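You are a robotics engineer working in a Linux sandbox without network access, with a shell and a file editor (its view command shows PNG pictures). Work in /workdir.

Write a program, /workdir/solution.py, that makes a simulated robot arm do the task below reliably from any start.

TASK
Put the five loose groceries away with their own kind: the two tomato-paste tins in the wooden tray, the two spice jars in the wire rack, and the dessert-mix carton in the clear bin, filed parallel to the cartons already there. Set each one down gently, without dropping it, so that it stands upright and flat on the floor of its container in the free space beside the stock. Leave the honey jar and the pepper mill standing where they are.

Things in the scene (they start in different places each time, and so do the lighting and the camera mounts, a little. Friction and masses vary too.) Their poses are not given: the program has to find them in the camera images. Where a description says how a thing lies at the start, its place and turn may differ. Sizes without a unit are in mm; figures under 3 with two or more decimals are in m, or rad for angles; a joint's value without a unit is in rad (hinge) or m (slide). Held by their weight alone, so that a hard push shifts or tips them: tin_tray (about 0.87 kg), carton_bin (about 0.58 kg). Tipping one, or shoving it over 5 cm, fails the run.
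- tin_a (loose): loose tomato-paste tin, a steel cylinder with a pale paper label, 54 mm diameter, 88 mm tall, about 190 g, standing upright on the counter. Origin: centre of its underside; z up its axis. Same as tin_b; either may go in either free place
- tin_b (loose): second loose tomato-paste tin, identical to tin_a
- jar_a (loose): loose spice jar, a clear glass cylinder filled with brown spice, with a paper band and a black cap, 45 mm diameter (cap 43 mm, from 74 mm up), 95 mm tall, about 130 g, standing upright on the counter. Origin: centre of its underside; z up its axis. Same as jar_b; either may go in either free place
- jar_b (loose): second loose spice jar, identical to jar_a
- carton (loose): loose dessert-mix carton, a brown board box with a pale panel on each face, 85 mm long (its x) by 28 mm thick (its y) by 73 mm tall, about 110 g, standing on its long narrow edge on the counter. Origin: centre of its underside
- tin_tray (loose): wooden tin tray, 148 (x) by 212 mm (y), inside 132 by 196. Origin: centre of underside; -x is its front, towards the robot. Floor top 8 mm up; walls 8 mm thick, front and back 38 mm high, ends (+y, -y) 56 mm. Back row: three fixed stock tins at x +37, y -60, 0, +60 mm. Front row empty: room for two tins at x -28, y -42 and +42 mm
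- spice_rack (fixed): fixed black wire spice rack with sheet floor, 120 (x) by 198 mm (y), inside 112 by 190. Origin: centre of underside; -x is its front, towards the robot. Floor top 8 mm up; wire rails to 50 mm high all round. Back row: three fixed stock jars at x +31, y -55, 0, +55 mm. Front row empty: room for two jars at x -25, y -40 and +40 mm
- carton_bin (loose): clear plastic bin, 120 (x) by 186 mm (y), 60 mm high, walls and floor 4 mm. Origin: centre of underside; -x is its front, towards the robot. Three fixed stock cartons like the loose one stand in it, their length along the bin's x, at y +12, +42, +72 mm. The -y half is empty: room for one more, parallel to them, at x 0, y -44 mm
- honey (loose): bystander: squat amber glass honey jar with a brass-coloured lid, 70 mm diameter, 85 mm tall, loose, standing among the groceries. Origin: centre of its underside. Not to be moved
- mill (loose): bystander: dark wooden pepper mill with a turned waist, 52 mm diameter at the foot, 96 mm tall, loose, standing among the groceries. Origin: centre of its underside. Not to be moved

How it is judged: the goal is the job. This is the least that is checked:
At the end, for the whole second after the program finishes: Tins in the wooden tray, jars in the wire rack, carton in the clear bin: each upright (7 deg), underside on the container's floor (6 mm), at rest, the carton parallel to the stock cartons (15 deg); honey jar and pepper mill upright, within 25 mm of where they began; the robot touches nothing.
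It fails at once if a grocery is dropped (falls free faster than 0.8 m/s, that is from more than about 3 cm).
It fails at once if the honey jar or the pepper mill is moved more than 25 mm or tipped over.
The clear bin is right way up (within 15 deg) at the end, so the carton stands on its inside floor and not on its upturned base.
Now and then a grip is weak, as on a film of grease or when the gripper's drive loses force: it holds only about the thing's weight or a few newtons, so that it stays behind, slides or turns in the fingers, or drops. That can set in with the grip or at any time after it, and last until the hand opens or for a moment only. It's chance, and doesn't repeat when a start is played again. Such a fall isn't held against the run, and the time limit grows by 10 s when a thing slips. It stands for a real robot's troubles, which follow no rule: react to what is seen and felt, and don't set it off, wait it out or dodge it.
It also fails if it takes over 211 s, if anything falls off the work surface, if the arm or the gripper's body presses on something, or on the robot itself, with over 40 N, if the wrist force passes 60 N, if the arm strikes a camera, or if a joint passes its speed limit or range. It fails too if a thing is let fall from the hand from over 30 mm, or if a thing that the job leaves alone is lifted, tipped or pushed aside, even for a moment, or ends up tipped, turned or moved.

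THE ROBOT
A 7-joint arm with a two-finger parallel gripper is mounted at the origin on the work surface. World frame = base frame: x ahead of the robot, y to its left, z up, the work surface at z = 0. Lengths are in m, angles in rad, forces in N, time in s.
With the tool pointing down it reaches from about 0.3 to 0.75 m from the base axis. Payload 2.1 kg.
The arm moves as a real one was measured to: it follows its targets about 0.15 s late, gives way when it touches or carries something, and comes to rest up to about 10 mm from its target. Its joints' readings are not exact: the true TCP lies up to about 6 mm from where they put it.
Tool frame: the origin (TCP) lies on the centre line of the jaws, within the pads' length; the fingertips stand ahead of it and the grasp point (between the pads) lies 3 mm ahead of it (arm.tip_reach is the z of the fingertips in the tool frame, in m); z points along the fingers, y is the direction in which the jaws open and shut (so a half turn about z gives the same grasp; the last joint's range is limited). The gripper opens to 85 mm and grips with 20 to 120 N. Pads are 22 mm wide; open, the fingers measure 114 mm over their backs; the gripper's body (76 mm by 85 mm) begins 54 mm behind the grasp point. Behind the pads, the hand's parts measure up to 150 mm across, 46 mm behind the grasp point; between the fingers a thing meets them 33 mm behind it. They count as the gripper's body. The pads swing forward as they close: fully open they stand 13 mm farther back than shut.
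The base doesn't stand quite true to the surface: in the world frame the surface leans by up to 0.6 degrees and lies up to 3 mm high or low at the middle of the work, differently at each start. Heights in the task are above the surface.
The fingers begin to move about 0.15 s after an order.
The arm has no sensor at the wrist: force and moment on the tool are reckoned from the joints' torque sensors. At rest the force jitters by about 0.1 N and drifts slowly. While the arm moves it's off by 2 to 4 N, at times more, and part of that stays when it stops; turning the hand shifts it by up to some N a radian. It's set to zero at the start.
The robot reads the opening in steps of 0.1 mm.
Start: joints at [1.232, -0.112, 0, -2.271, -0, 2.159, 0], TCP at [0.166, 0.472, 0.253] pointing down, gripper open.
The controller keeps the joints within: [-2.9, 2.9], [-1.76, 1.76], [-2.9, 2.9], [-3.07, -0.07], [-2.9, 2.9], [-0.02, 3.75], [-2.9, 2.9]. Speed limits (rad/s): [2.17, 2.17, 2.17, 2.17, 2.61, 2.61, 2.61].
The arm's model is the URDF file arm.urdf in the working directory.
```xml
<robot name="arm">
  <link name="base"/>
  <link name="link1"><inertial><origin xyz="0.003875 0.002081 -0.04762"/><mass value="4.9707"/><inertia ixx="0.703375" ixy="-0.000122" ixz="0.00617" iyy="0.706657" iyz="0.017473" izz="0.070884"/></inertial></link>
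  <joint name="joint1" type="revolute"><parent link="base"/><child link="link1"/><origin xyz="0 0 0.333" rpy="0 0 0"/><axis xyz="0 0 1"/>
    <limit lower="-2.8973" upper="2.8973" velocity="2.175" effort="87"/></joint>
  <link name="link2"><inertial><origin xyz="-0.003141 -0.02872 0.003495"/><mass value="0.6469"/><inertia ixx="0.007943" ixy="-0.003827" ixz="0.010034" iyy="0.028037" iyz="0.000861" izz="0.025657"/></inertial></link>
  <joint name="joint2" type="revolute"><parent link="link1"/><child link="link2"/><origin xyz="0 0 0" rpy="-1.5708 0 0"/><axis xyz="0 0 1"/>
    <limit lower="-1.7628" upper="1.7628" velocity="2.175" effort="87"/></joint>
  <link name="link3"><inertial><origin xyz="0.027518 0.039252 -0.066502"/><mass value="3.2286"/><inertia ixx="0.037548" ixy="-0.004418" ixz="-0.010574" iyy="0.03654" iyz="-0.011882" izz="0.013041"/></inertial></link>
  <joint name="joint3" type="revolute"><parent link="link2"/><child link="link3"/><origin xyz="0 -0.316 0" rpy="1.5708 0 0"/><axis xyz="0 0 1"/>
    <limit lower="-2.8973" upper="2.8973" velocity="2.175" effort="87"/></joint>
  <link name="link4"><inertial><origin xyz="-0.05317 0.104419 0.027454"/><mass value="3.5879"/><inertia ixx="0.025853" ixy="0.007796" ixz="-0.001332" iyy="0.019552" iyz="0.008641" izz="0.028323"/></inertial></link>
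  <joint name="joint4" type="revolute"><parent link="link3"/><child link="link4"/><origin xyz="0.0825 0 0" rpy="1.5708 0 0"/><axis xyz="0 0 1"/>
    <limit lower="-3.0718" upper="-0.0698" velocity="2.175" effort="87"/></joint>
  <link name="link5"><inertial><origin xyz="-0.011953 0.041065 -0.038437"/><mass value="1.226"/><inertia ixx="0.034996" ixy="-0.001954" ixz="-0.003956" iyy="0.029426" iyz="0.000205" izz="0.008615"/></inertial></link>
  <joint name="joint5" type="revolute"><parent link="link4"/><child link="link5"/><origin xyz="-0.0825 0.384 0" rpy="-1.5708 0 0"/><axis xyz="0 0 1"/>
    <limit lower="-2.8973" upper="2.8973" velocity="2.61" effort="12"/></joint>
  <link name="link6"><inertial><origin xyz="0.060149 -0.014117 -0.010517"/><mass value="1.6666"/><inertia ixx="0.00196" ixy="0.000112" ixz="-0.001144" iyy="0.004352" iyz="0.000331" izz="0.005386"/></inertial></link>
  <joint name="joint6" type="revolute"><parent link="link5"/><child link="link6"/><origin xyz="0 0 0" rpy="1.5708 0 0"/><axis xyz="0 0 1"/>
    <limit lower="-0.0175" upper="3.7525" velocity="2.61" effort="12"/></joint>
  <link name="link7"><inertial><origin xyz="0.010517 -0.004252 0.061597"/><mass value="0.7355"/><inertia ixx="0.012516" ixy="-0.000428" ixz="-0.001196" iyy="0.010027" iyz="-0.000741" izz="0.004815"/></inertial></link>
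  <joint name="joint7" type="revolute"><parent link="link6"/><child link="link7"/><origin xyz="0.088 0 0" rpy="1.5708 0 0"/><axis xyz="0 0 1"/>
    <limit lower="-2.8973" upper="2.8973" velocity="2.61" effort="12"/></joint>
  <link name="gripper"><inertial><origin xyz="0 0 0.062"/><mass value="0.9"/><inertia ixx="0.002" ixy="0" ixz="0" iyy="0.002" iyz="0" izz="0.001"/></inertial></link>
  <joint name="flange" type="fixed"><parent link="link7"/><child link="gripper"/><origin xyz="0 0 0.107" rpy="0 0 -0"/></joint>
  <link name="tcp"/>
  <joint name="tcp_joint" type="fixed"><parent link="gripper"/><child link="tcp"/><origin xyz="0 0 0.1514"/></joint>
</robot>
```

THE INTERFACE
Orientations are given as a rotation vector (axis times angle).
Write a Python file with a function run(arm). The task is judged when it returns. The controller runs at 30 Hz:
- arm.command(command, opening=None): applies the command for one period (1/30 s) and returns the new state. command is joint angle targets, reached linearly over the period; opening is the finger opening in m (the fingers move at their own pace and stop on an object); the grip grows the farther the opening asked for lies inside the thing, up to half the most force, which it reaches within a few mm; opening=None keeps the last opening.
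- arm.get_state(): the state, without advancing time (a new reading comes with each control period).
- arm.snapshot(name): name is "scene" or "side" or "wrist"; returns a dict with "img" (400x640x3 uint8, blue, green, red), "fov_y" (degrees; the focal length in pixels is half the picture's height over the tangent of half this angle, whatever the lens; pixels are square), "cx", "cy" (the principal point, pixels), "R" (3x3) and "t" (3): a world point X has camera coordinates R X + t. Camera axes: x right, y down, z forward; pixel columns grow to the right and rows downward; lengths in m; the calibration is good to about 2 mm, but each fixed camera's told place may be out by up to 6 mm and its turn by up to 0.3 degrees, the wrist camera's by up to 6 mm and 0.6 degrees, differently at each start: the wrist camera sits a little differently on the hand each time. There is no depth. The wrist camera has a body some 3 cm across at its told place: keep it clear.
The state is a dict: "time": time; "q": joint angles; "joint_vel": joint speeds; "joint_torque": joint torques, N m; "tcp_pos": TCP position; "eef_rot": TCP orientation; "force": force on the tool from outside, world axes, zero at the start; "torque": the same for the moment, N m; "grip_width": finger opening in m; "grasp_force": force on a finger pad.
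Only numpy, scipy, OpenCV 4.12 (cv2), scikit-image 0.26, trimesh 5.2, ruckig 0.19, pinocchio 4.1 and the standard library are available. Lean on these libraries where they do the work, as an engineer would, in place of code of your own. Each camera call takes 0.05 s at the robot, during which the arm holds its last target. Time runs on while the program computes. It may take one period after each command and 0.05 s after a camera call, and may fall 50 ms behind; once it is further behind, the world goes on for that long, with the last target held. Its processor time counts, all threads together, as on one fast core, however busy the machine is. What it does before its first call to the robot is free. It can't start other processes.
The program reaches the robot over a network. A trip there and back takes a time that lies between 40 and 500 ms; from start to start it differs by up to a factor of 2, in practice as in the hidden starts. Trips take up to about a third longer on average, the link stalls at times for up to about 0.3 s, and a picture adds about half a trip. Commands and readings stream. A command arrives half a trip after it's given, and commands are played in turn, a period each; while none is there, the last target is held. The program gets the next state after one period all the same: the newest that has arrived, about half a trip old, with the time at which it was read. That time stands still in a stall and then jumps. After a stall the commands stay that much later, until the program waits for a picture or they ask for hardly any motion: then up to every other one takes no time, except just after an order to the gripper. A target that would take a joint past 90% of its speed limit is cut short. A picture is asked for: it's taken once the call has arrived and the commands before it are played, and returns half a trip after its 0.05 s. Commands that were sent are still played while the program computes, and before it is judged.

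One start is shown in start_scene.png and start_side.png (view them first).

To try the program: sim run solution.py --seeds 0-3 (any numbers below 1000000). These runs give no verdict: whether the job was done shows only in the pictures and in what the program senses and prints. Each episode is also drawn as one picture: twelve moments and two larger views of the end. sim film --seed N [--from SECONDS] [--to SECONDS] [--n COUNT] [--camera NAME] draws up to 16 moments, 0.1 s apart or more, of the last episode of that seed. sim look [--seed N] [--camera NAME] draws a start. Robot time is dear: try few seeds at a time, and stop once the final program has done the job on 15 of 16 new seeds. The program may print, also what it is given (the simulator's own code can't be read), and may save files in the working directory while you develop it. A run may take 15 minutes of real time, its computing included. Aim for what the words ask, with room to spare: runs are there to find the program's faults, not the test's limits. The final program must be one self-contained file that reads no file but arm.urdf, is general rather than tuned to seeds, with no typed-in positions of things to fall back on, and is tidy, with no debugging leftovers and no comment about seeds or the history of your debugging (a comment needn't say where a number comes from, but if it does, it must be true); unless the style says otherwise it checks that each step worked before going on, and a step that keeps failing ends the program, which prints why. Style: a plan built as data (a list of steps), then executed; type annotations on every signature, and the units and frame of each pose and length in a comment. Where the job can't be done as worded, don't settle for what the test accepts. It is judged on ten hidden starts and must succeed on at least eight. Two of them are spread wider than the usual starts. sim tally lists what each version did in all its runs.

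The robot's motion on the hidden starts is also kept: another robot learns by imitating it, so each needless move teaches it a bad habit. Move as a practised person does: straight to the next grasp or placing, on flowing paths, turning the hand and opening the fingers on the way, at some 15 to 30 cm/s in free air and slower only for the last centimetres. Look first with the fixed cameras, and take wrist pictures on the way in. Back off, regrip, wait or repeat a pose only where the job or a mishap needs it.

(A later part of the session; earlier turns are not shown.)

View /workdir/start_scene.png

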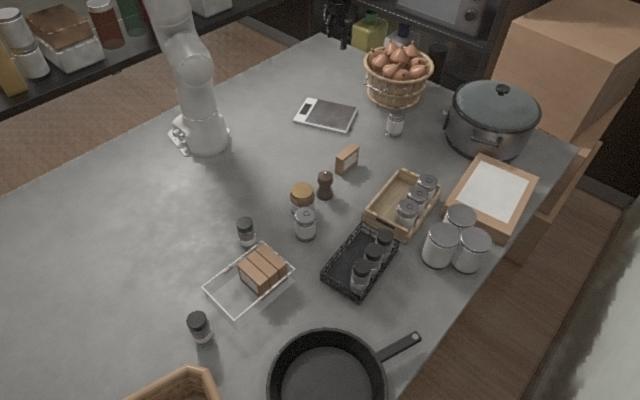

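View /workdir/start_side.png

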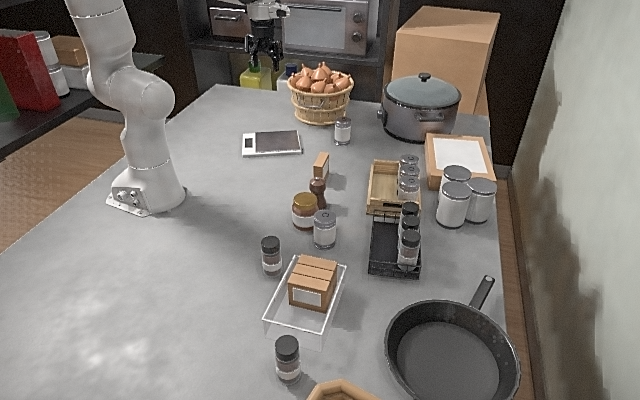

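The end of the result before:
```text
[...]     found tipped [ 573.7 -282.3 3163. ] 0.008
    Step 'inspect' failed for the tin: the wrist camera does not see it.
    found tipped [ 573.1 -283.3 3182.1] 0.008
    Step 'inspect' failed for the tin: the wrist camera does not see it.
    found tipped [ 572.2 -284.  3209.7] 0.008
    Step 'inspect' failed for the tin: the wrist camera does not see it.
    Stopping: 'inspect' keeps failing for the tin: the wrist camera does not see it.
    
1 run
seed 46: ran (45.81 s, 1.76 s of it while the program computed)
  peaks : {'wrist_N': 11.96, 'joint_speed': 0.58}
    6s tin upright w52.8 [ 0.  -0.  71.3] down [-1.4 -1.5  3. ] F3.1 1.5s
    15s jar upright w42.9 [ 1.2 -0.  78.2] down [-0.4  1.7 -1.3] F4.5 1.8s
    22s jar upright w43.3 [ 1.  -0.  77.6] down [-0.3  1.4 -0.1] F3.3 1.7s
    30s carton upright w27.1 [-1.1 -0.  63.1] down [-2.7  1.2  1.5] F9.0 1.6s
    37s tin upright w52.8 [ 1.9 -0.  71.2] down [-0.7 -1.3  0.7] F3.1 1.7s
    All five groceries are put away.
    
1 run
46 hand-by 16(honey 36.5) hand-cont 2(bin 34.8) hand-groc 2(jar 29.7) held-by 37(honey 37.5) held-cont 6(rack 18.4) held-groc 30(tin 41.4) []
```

```bash
cd /workdir; python3 dev/l.py 35 8.8 12.5 2; python3 dev/ov.py 35:1:4 46:0:6 >/dev/null; python3 - <<'E'
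import sys;sys.path.insert(0,'dev')
from ov import *
d=pickle.load(open('data/r46.pkl','rb'));m=[m for m in d['marks'] if m[0]=='grasp' and m[3]=='carton'][0]
c=[p for k,p,me in m[5] if me][0]
for k,p,me in m[5]:
    P=apply(c@grasp_pose('carton','upright',0),hand_shape(.044).points);D=SHAPES[k].distance(unapply(p,P));print(k,'%.0f z%.0f'%(D.min()*1e3,P[D.argmin(),2]*1e3),end='; ')
E
```

View /workdir/pics/z.png

```text
carry 8.81 zd 222.4 z 222.1 [ -7.9 114.1] [-1.8  2.  -1.7] o 40 w 52.9 g 63.7
carry 8.88 zd 222.5 z 222.5 [ -8.3 113.7] [-0.9  1.5 -2.1] o 40 w 52.9 g 63.7
carry 8.93 zd 222.5 z 222.8 [ -9.  115.8] [-1.6  1.1 -1.2] o 40 w 52.9 g 63.7
carry 9.00 zd 222.4 z 223.1 [ -9.4 115.7] [-1.7  2.  -0.9] o 40 w 52.9 g 63.7
carry 9.07 zd 222.2 z 223.4 [ -9.5 113.3] [-2.4  2.3 -0.2] o 40 w 52.9 g 63.7
carry 9.14 zd 222.0 z 223.7 [-10.  113.2] [-1.1  1.9 -0.8] o 40 w 52.9 g 63.7
carry 9.19 zd 221.8 z 223.9 [-11.  117.8] [-2.5  2.  -0.7] o 40 w 52.9 g 63.7
carry 9.27 zd 221.4 z 224.3 [-11.3 115.4] [-0.7  1.1 -1.9] o 40 w 52.9 g 63.7
carry 9.34 zd 220.9 z 224.4 [-11.6 113. ] [-1.5  2.  -1.9] o 40 w 52.9 g 63.7
carry 9.40 zd 220.4 z 224.5 [-12.7 115.2] [-1.6  2.4 -0.9] o 40 w 52.9 g 63.7
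carry 9.46 zd 219.8 z 224.8 [-14.2 117.5] [-1.7  1.9 -1.6] o 40 w 52.9 g 63.7
carry 9.53 zd 219.1 z 225.5 [-15.3 117.6] [-2.5  0.9 -1.8] o 40 w 52.9 g 63.7
carry 9.61 zd 218.3 z 226.2 [-15.6 113.1] [-1.2  1.  -1.7] o 40 w 52.9 g 63.7
carry 9.67 zd 217.3 z 226.3 [-16.1 115.6] [-1.4  1.4 -1.7] o 40 w 52.9 g 63.7
carry 9.73 zd 216.2 z 225.9 [-16.3 115.7] [-1.2  0.8 -0.9] o 40 w 52.9 g 63.7
carry 9.80 zd 215.0 z 225.2 [-16.3 115.9] [-1.7  1.  -2.3] o 40 w 52.9 g 63.7
carry 9.88 zd 213.5 z 224.2 [-16.  113.6] [-2.5  2.4 -2.2] o 40 w 52.9 g 63.7
carry 9.94 zd 211.8 z 223.3 [-16.1 113.4] [-2.1  1.9 -1. ] o 40 w 52.9 g 63.7
carry 10.00 zd 209.8 z 222.6 [-16.5 114.8] [-0.9  2.7 -3.5] o 40 w 52.9 g 63.7
carry 10.07 zd 207.6 z 221.9 [-16.6 112.2] [-2.1  2.2 -2.6] o 40 w 52.9 g 63.7
carry 10.13 zd 205.0 z 221.1 [-16.4 107.1] [-1.8  2.5 -1.3] o 40 w 52.9 g 63.7
carry 10.19 zd 202.1 z 220.2 [-16.  101.1] [-1.2  0.9 -0.7] o 40 w 52.9 g 63.7
carry 10.27 zd 199.5 z 219.0 [-14.9  87. ] [-0.7  1.8 -1.4] o 40 w 52.9 g 63.7
carry 10.32 zd 198.0 z 217.7 [-13.7  73.9] [-1.4  1.2 -1. ] o 40 w 52.9 g 63.7
carry 10.41 zd 197.5 z 215.5 [-11.7  52.6] [-1.7  1.1 -2. ] o 40 w 52.9 g 63.7
lower 10.93 zd 197.4 z 200.8 [ 1.2 -0.2] [-2.8  1.8 -0.9] o 40 w 52.9 g 63.7
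lower 11.01 zd 196.6 z 201.4 [ 1.9 -0.5] [-2.5  1.7 -1. ] o 40 w 52.9 g 63.7
lower 11.06 zd 193.4 z 201.6 [ 2.3 -1.8] [-2.1  1.5 -0.8] o 40 w 52.9 g 63.7
lower 11.14 zd 186.1 z 201.7 [ 2.6 -3.7] [-2.2  1.4 -0.8] o 40 w 52.9 g 63.7
lower 11.20 zd 174.5 z 201.7 [ 2.7 -5.1] [-2.   1.4 -0.6] o 40 w 52.9 g 63.7
lower 11.26 zd 160.1 z 201.7 [ 2.8 -5.5] [-2.   1.5 -0.8] o 40 w 52.9 g 63.7
lower 11.33 zd 145.4 z 201.6 [ 2.7 -5.7] [-1.9  1.4 -0.4] o 75 w 52.9 g 63.7
lower 11.39 zd 132.2 z 201.0 [ 2.6 -5.7] [-2.   1.2  0.2] o 75 w 52.9 g 63.7
lower 11.47 zd 121.3 z 197.3 [ 1.8 -4.6] [-1.9  0.6  1.4] o 40 w 52.9 g 63.7
lower 11.53 zd 112.4 z 192.3 [ 0.6 -3.1] [-1.8  0.1  0.6] o 40 w 52.9 g 63.7
lower 11.61 zd 105.1 z 178.7 [-1.2 -0.5] [-2.6  0.1  0.2] o 40 w 52.9 g 63.7
lower 11.65 zd 99.2 z 169.7 [-1.7  0.3] [-2.5  1.1  0. ] o 40 w 52.9 g 63.7
lower 11.72 zd 94.3 z 154.1 [-2.2  0.9] [-1.6  0.2  0.2] o 40 w 54.2 g 0.3
lower 11.79 zd 90.3 z 137.8 [-1.8  0.8] [-1.1  0.3 -0.7] o 40 w 64.7 g 0.0
lower 11.84 zd 87.0 z 129.1 [-1.3  0.6] [-1.   1.   0.7] o 40 w 71.7 g 0.0
lower 11.93 zd 84.3 z 117.2 [-0.5  0.1] [-1.   0.9  1.1] o 40 w 66.9 g 0.0
lower 12.01 zd 82.1 z 110.3 [-0.2  0. ] [-0.8  0.8  1.2] o 40 w 56.0 g 0.0
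lower 12.06 zd 80.3 z 106.4 [-0.2  0. ] [-0.4  1.1  0.7] o 40 w 48.5 g 0.0
inspect 12.12 zd 79.5 z 102.5 [0.7 0. ] [-1.9  2.  12.7] o 40 w 40.4 g 5.2
inspect 12.20 zd 80.4 z 102.3 [1.3 0.1] [-1.7  0.9  8.2] o 40 w 40.0 g 2.7
inspect 12.28 zd 84.0 z 101.9 [1.2 0.2] [-2.1  1.  11. ] o 40 w 40.0 g 3.9
inspect 12.33 zd 91.7 z 101.7 [1.2 0.2] [-2.3  1.1 13. ] o 40 w 40.0 g 4.6
inspect 12.41 zd 103.5 z 101.4 [1.1 0.2] [-2.4  1.8 15.3] o 40 w 40.0 g 5.5
inspect 12.47 zd 117.6 z 101.3 [1.1 0.2] [-2.5  2.2 16.6] o 40 w 40.0 g 6.0
tray 247 z109; bin 172 z113; rack 11 z51; carton 7 z58; mill 409 z117; honey 160 z113; tin 79 z113; tin 368 z109; jar 37 z109; jar 2 z105;
```

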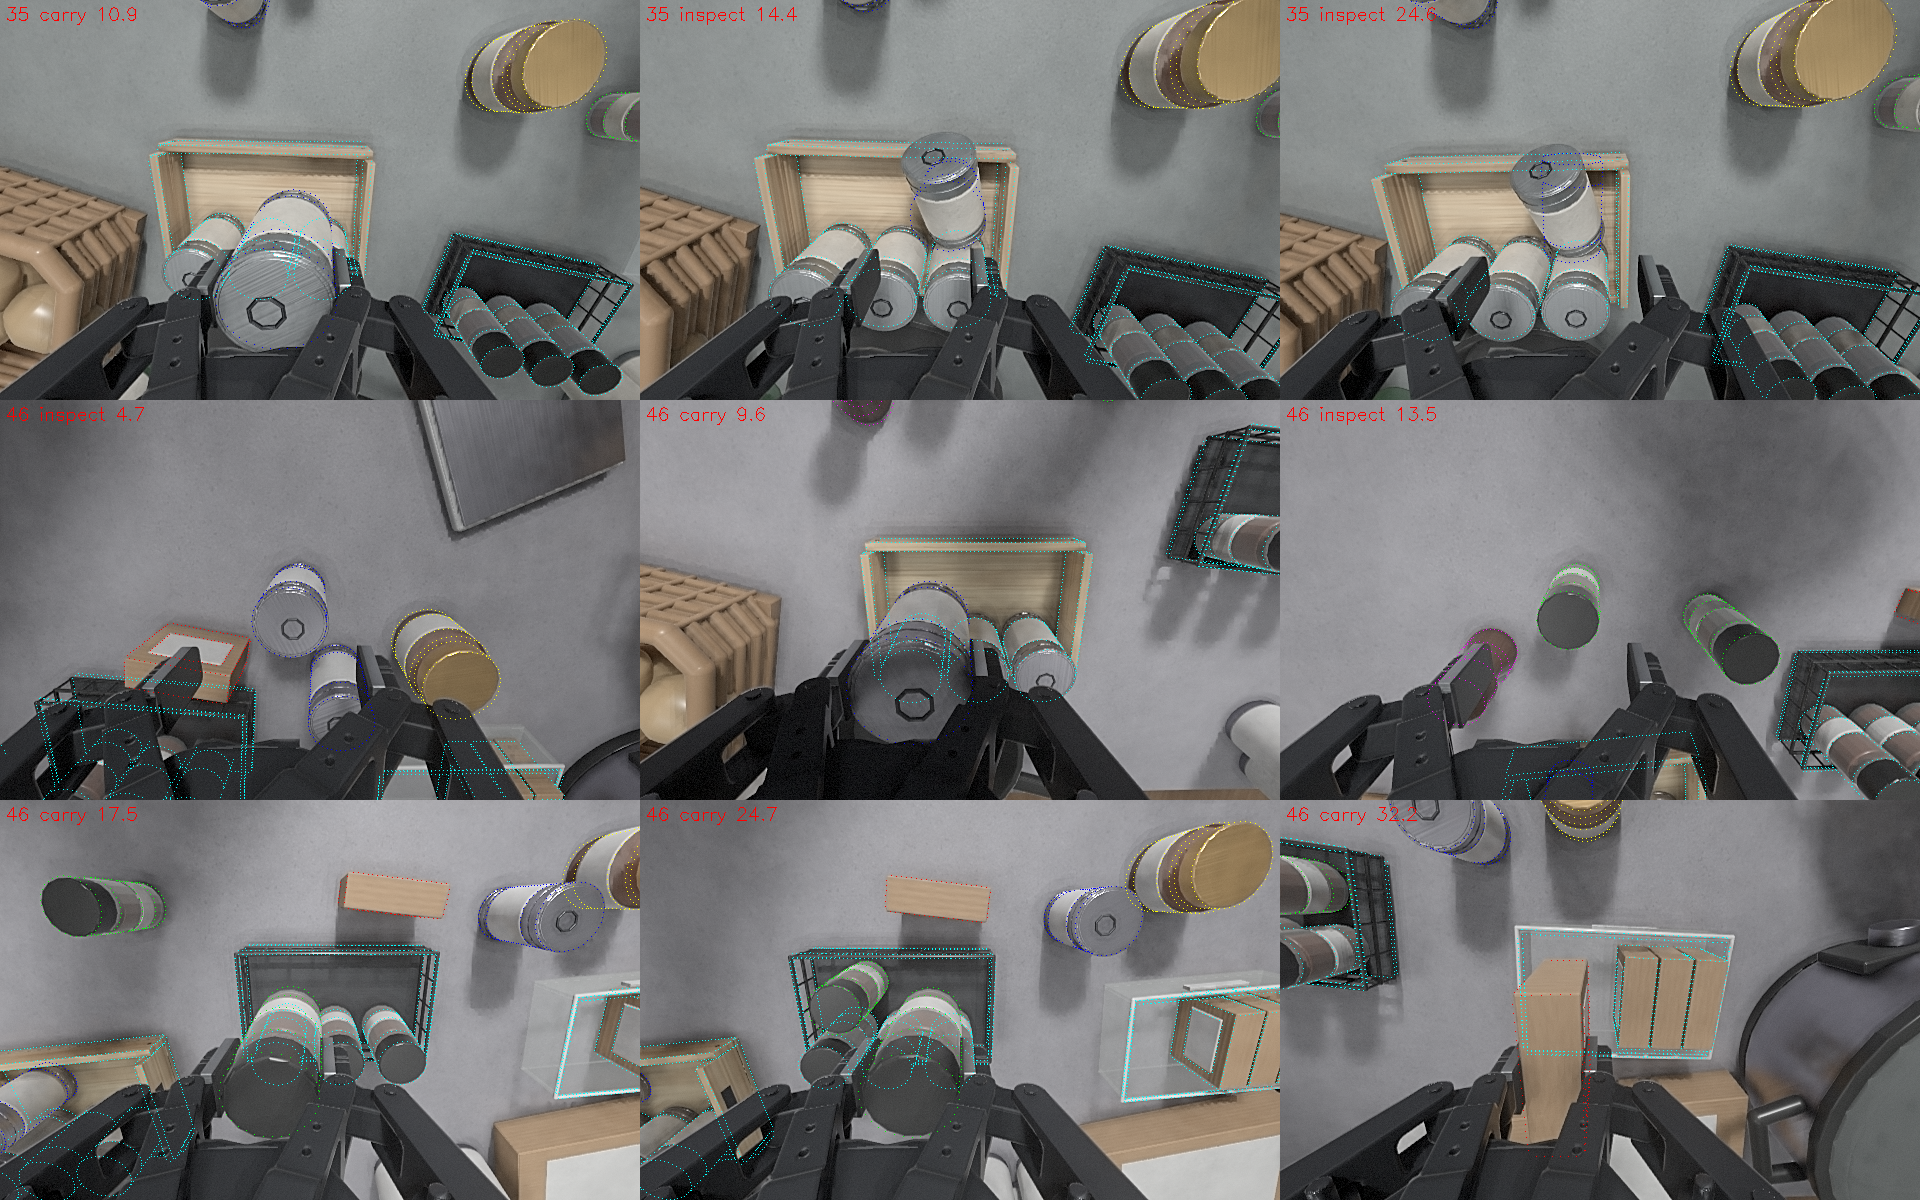

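```bash
cd /workdir; python3 - <<'E'
import sys;sys.path.insert(0,'dev');from ed import edit
s=open('solution.py').read()
def between(a,b): i=s.index(a);return s[i:s.index(b,i)]
edit(
(between('            """Length (m) of a route','        routes ='),'''            """Length (m) of a route, with a penalty for each grasp that another order would leave more room for."""
            stops = [stop for t, slot in errands for stop in (self.scene.place(t)[:2], free[t.kind, slot])]
            penalty = 0
            for i, j in itertools.combinations(range(len(errands)), 2):
                penalty += errands[i][0] in hemmed_in and np.linalg.norm(stops[2 * i] - stops[2 * j]) < 0.13
                # The carton is so low that the hand's knuckles come down level with things put away beside it.
                penalty += errands[j][0].kind == "carton" and np.linalg.norm(stops[2 * i + 1] - stops[2 * j]) < 0.11
            return penalty + np.linalg.norm(np.diff([self.driver.stance[:2], *stops], axis=0), axis=1).sum()

'''))
import ast
for n in ast.walk(ast.parse(open('solution.py').read())):
    if isinstance(n,ast.FunctionDef) and (n.returns is None or any(a.annotation is None and a.arg!='self' for a in n.args.args)):print('unannotated',n.name)
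E
OMP_NUM_THREADS=1 python3 dev/off.py; awk 'length>120{print FNR}' solution.py; grep -n -i 'debug\|seed' solution.py
sim run solution.py --seeds 1000-1015 | grep -v 'drawn\|printed:' | sed 's/(forces smoothed.*limit)//'; sim tally | tail -3; python3 dev/ends.py pics/y.png {1000..1007}; python3 dev/ends.py pics/z.png {1008..1015}
```

View /workdir/pics/y.png

View /workdir/pics/z.png

```text
[(8, 'carton', 28), (10, 'carton', 18), (10, 'carton', 29), (11, 'carton', 44), (11, 'carton', 46), (11, 'carton', 49), (11, 'carton', 52), (11, 'jar', 21), (12, 'jar', 10), (12, 'jar', 32), (12, 'jar', 48), (12, 'jar', 51)]
seed 1000: ran (42.93 s, 1.8 s of it while the program computed)
  peaks : {'wrist_N': 11.17, 'joint_speed': 0.46}
    All five groceries are put away.
seed 1001: ran (45.83 s, 2.01 s of it while the program computed)
  peaks : {'wrist_N': 9.05, 'joint_speed': 0.58}
    All five groceries are put away.
seed 1002: ran (46.96 s, 1.97 s of it while the program computed)
  peaks : {'wrist_N': 9.72, 'joint_speed': 0.5}
    All five groceries are put away.
seed 1003: ran (46.23 s, 1.88 s of it while the program computed)
  peaks : {'wrist_N': 9.81, 'joint_speed': 0.45}
    All five groceries are put away.
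seed 1004: ran (45.72 s, 1.98 s of it while the program computed)
  peaks : {'wrist_N': 9.49, 'joint_speed': 0.53}
    All five groceries are put away.
seed 1005: ran (44.07 s, 1.75 s of it while the program computed)
  peaks : {'wrist_N': 10.38, 'joint_speed': 0.49}
    All five groceries are put away.
seed 1006: ran (44.35 s, 1.97 s of it while the program computed)
  peaks : {'wrist_N': 10.08, 'joint_speed': 0.5}
    All five groceries are put away.
seed 1007: ran (46.38 s, 1.85 s of it while the program computed)
  peaks : {'wrist_N': 10.67, 'joint_speed': 0.5}
    All five groceries are put away.
seed 1008: ran (48.15 s, 1.83 s of it while the program computed)
  peaks : {'wrist_N': 9.65, 'joint_speed': 0.44}
    All five groceries are put away.
seed 1009: ran (48.78 s, 1.91 s of it while the program computed)
  peaks : {'wrist_N': 10.53, 'joint_speed': 0.48}
    Step 'carry' failed for the tin: the grip went weak.
    All five groceries are put away.
seed 1010: ran (44.47 s, 1.97 s of it while the program computed)
  peaks : {'wrist_N': 10.0, 'joint_speed': 0.55}
    All five groceries are put away.
seed 1011: ran (49.64 s, 1.84 s of it while the program computed)
  peaks : {'wrist_N': 21.18, 'joint_speed': 0.46}
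    Step 'carry' failed for the jar: the grip went weak.
    Step 'lower' failed for the jar: it slipped out of the fingers.
    Step 'inspect' failed for the jar: the hand bumped into something.
    All five groceries are put away.
seed 1012: ran (44.32 s, 1.93 s of it while the program computed)
  peaks : {'wrist_N': 10.66, 'joint_speed': 0.54}
    All five groceries are put away.
seed 1013: ran (48.03 s, 1.94 s of it while the program computed)
  peaks : {'wrist_N': 10.66, 'joint_speed': 0.53}
    All five groceries are put away.
seed 1014: ran (44.58 s, 1.88 s of it while the program computed)
  peaks : {'wrist_N': 11.68, 'joint_speed': 0.51}
    Step 'carry' failed for the jar: the grip went weak.
    All five groceries are put away.
seed 1015: ran (43.93 s, 1.69 s of it while the program computed)
  peaks : {'wrist_N': 10.6, 'joint_speed': 0.46}
    All five groceries are put away.
16 run
version 11, dev/try.py: 2 runs, on seeds 34-35; peak wrist force 24 N, highest fall 82 mm, largest shift of a thing to be left alone 0 mm
version 12, dev/try.py: 3 runs, on seeds 32,35,46; peak wrist force 16 N, highest fall 97 mm, largest shift of a thing to be left alone 0 mm
version 13, solution.py as it stands: 16 runs, on seeds 1000-1015; peak wrist force 21 N, highest fall 0 mm, largest shift of a thing to be left alone 0 mm
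```

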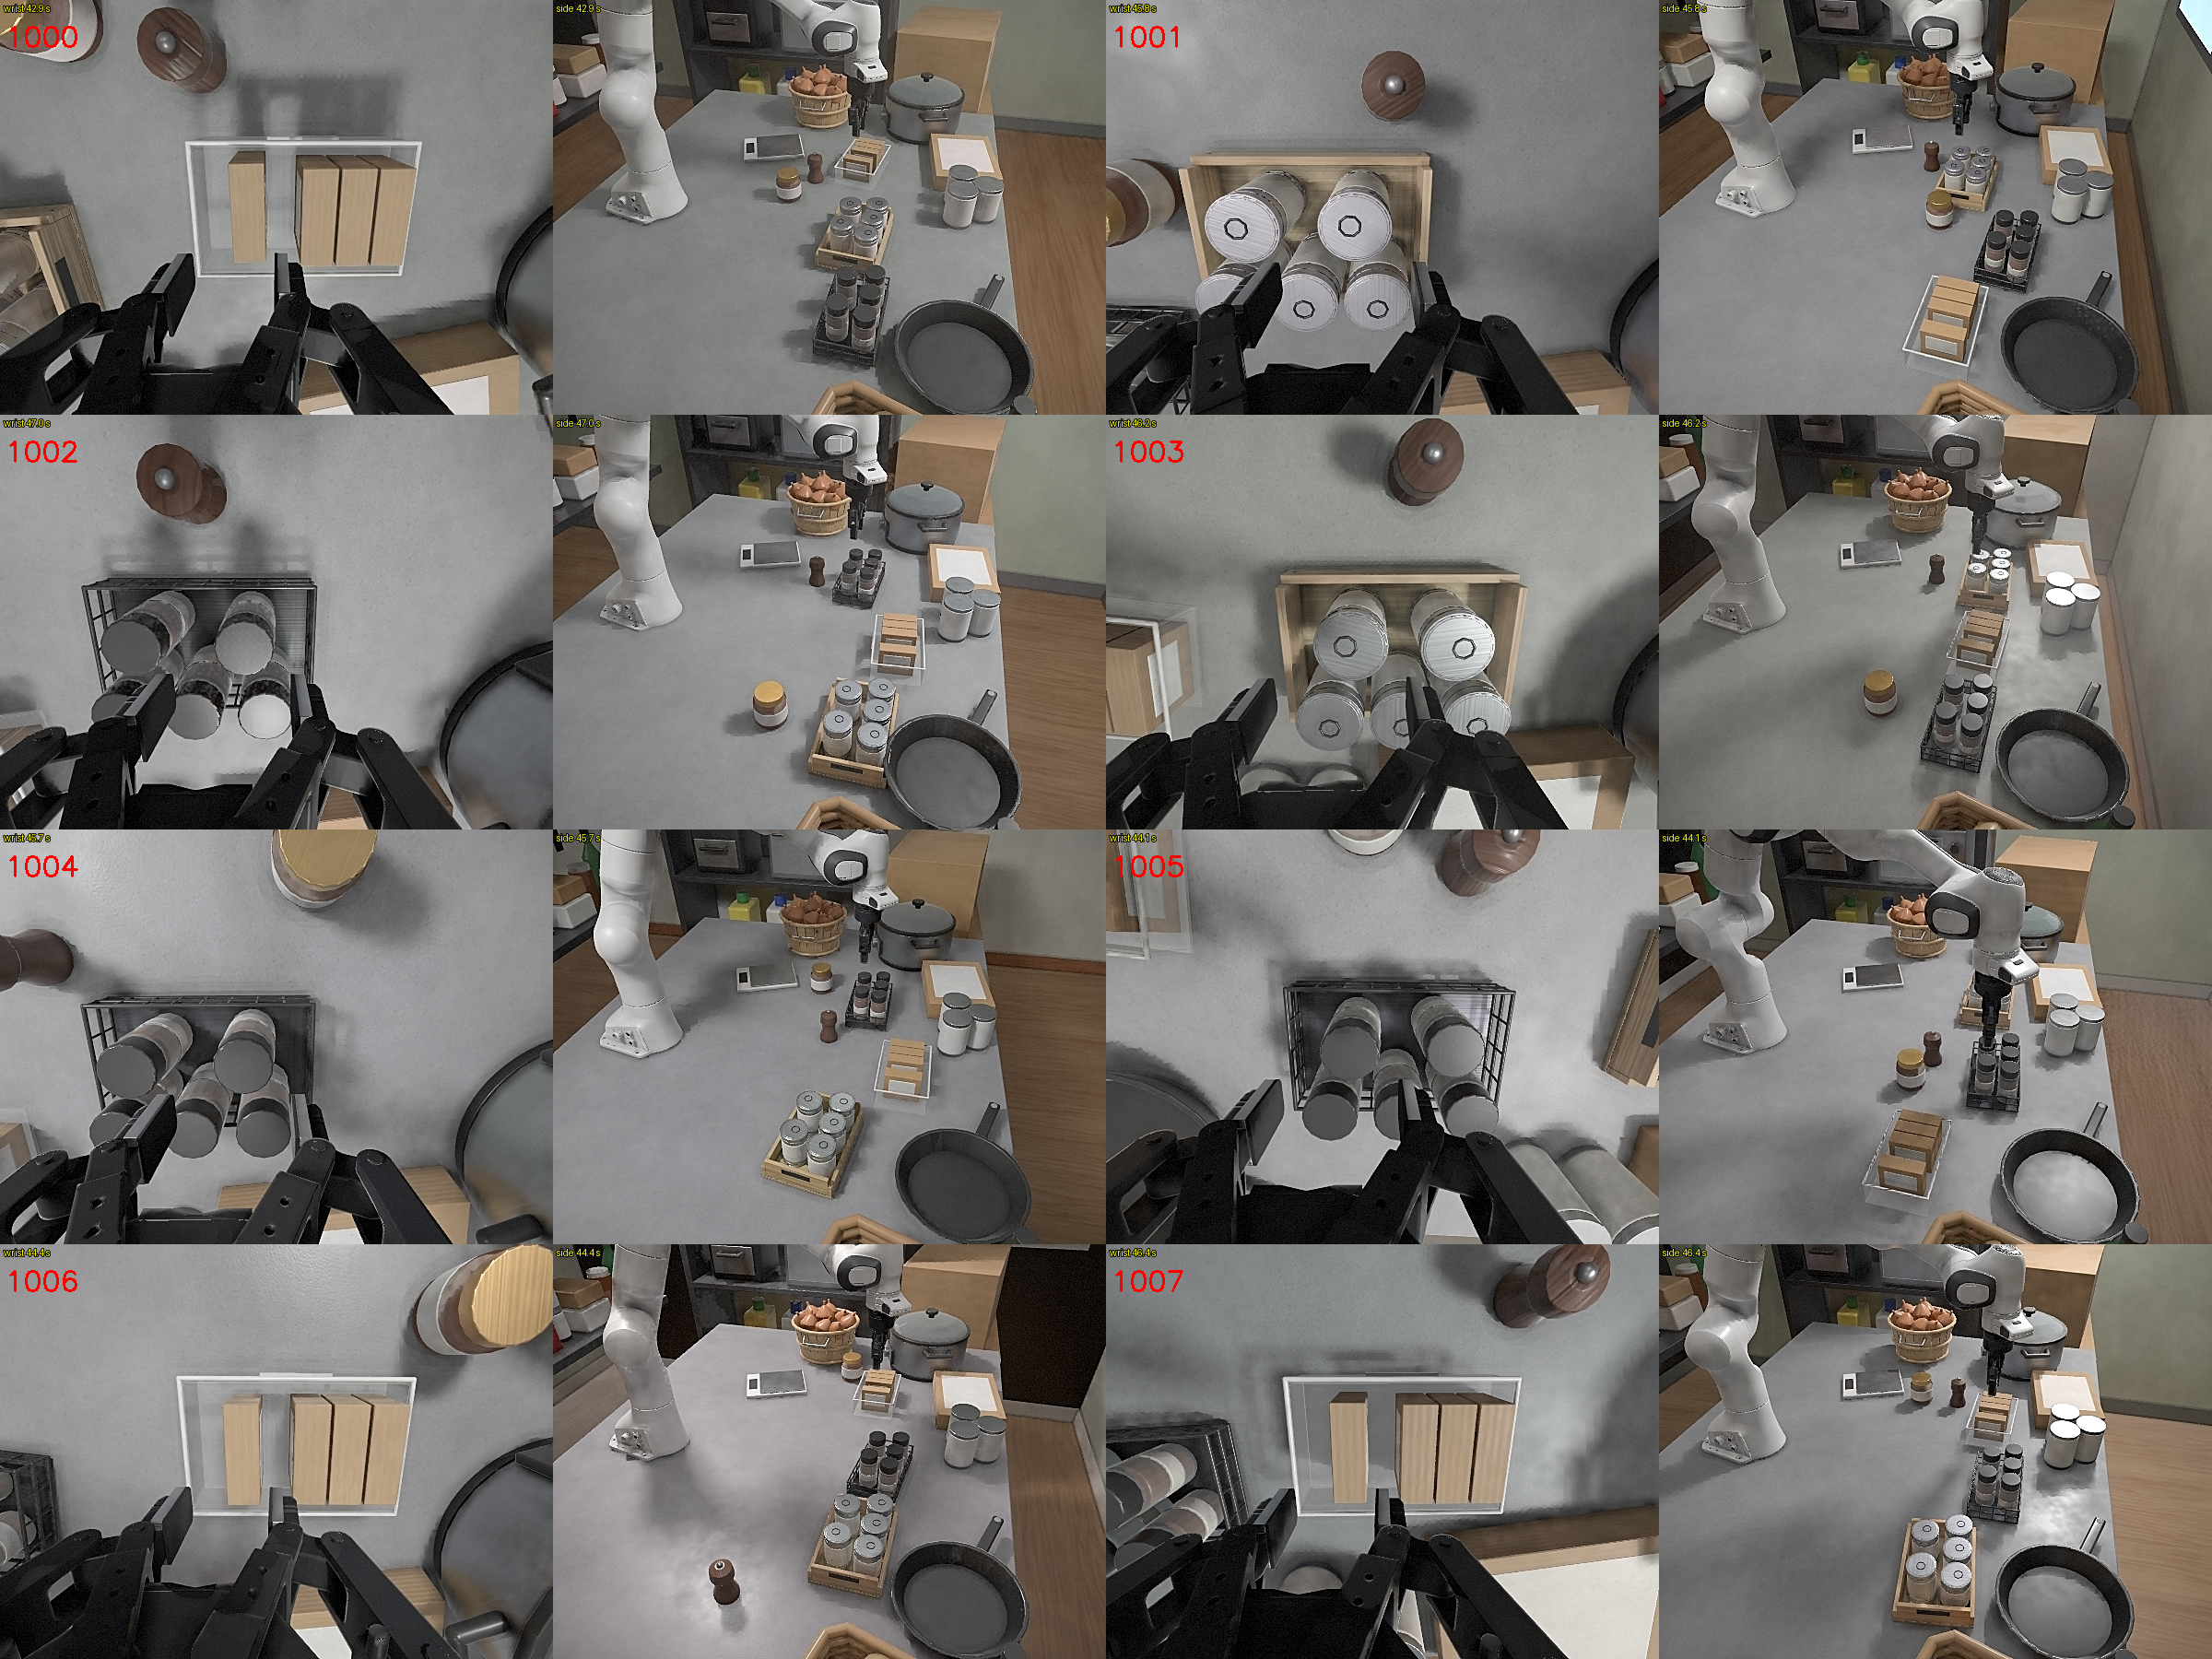

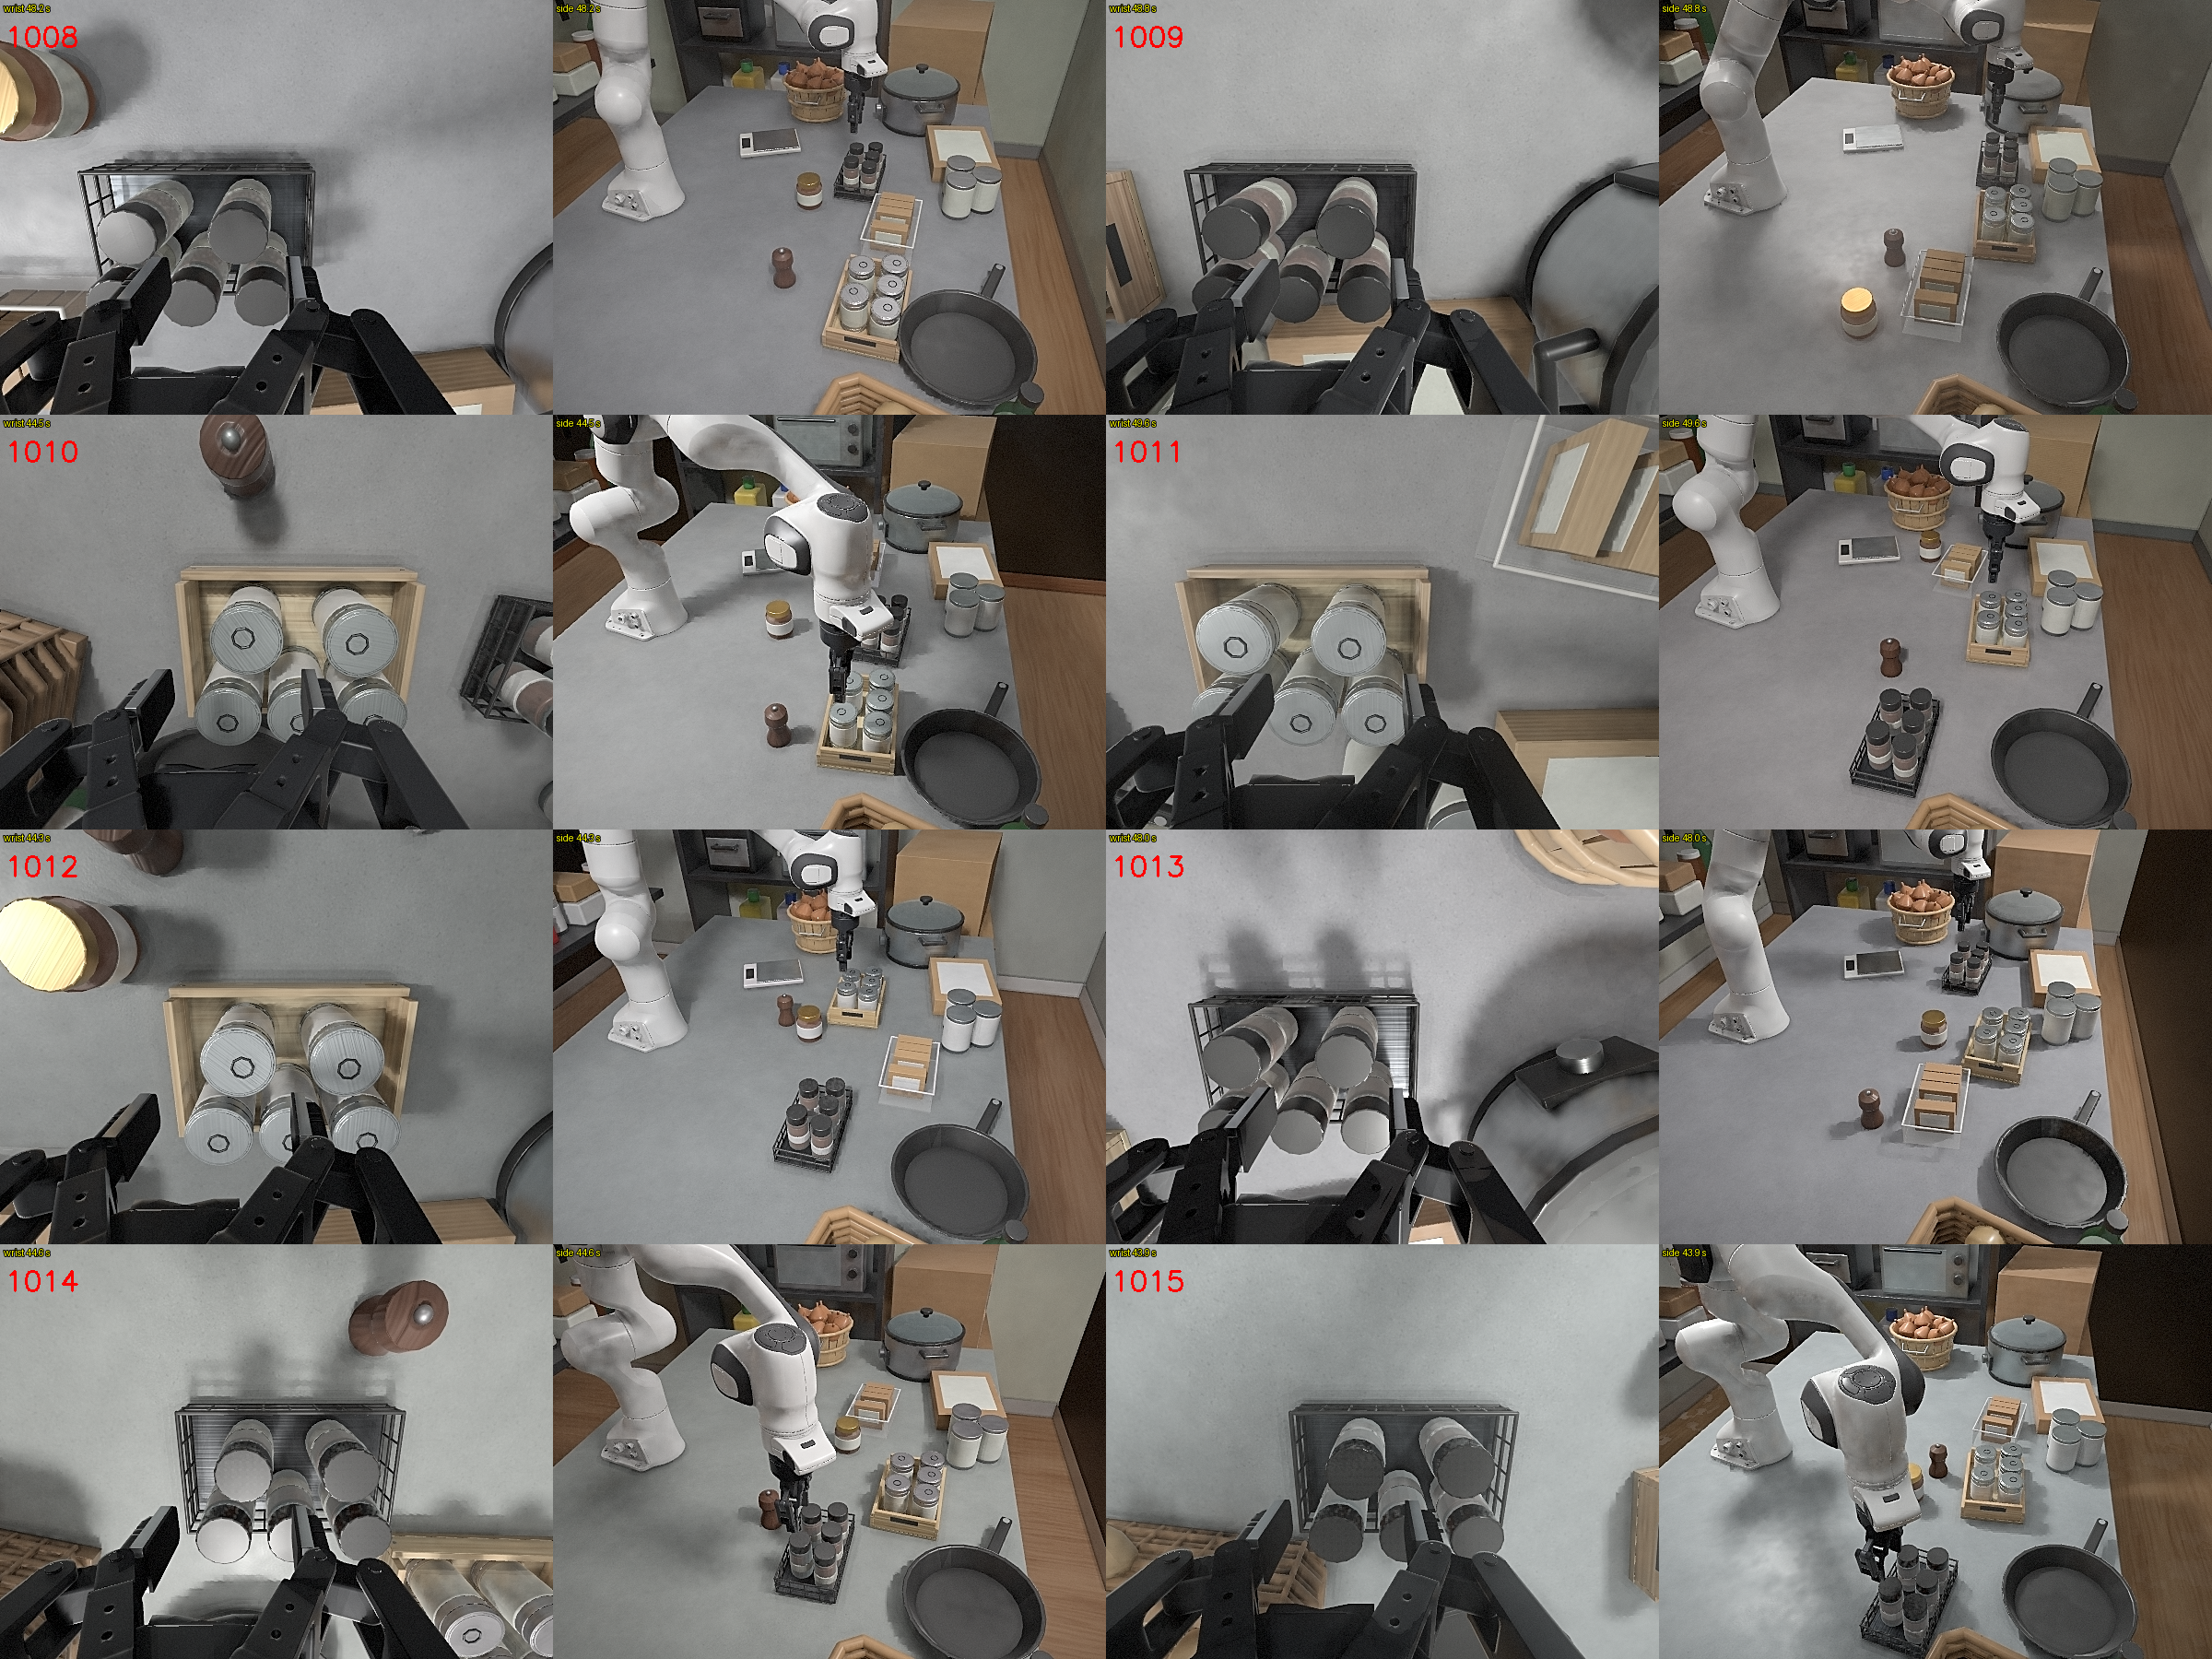

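View /workdir/solution.py [1,40]

```bash
cd /workdir; sim tally; python3 - <<'E'
import glob,cv2,numpy as np
cv2.imwrite('pics/y.png',np.hstack([cv2.resize(cv2.imread(glob.glob(f'pics/film_*_{s}.png')[0])[450:675,900:1200],None,fx=2.2,fy=2.2,interpolation=cv2.INTER_CUBIC) for s in(1005,1010,1014)]))
E
```

View /workdir/pics/y.png

```text
     1	"""Put five loose groceries away with their own kind.
     2	
     3	The two fixed cameras find everything by matching 3D models. A Kalman filter fuses these sightings
     4	with wrist pictures and so learns the errors of the cameras, the joint readings and the counter.
     5	The job is planned as a list of steps, each of which is checked; a mishap leads to a new plan.
     6	
     7	Units are m, rad, s and N. Positions and poses (4x4 matrices) are in the world frame (the robot's
     8	base: x ahead, y left, z up) unless a comment names another frame. A yaw is a turn about world z.
     9	"""
    10	from __future__ import annotations
    11	
    12	import itertools
    13	from collections import Counter, deque
    14	from collections.abc import Callable, Iterable, Sequence
    15	from dataclasses import dataclass
    16	from functools import cached_property, lru_cache
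    17	from typing import Any, NamedTuple
    18	
    19	import cv2
    20	import numpy as np
    21	import pinocchio as pin
    22	from scipy import ndimage
    23	
    24	cv2.setNumThreads(1)
    25	Array = np.ndarray
    26	UP = np.array([0.0, 0.0, 1.0])
    27	
    28	
    29	class Mishap(Exception):
    30	    """A step did not work; looking again and planning anew may mend it."""
    31	
    32	
    33	class Lost(Mishap):
    34	    """The step's grocery is not where it was thought to be."""
    35	
    36	
    37	class GiveUp(Exception):
    38	    """The job cannot be finished."""
    39	
    40	
[1375 lines total]
```

```text
versions 1-1: 2 runs
version 2, dev/grab.py: 58 runs, on seeds 2-59; peak wrist force 0 N, highest fall 0 mm, largest shift of a thing to be left alone 0 mm
version 3, dev/survey.py: 4 runs, on seeds 3-6; peak wrist force 2 N, highest fall 0 mm, largest shift of a thing to be left alone 0 mm
version 4, dev/try.py: 2 runs, on seeds 3-4; peak wrist force 15 N, highest fall 0 mm, largest shift of a thing to be left alone 0 mm
version 5, dev/try.py: 4 runs, on seeds 5-8; peak wrist force 10 N, highest fall 0 mm, largest shift of a thing to be left alone 0 mm
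version 6, dev/try.py: 8 runs, on seeds 8-15; peak wrist force 21 N, highest fall 0 mm, largest shift of a thing to be left alone 0 mm
version 7, dev/try.py: 8 runs, on seeds 11,15-21; peak wrist force 12 N, highest fall 0 mm, largest shift of a thing to be left alone 0 mm
version 8, dev/try.py: 4 runs, on seeds 22-25; peak wrist force 10 N, highest fall 115 mm, largest shift of a thing to be left alone 0 mm
version 9, dev/try.py: 5 runs, on seeds 25-29; peak wrist force 30 N, highest fall 113 mm, largest shift of a thing to be left alone 0 mm
version 10, dev/try.py: 4 runs, on seeds 30-33; peak wrist force 12 N, highest fall 115 mm, largest shift of a thing to be left alone 4 mm
version 11, dev/try.py: 2 runs, on seeds 34-35; peak wrist force 24 N, highest fall 82 mm, largest shift of a thing to be left alone 0 mm
version 12, dev/try.py: 3 runs, on seeds 32,35,46; peak wrist force 16 N, highest fall 97 mm, largest shift of a thing to be left alone 0 mm
version 13, solution.py as it stands: 16 runs, on seeds 1000-1015; peak wrist force 21 N, highest fall 0 mm, largest shift of a thing to be left alone 0 mm
```

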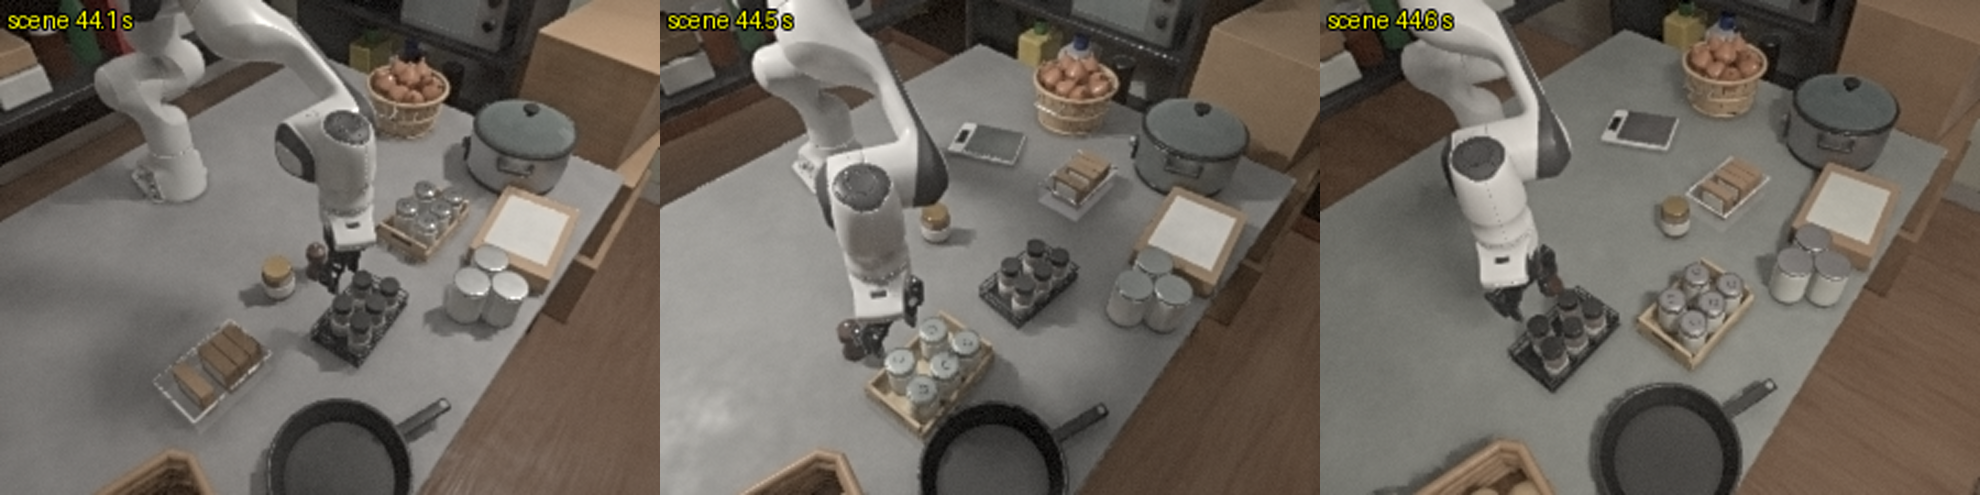

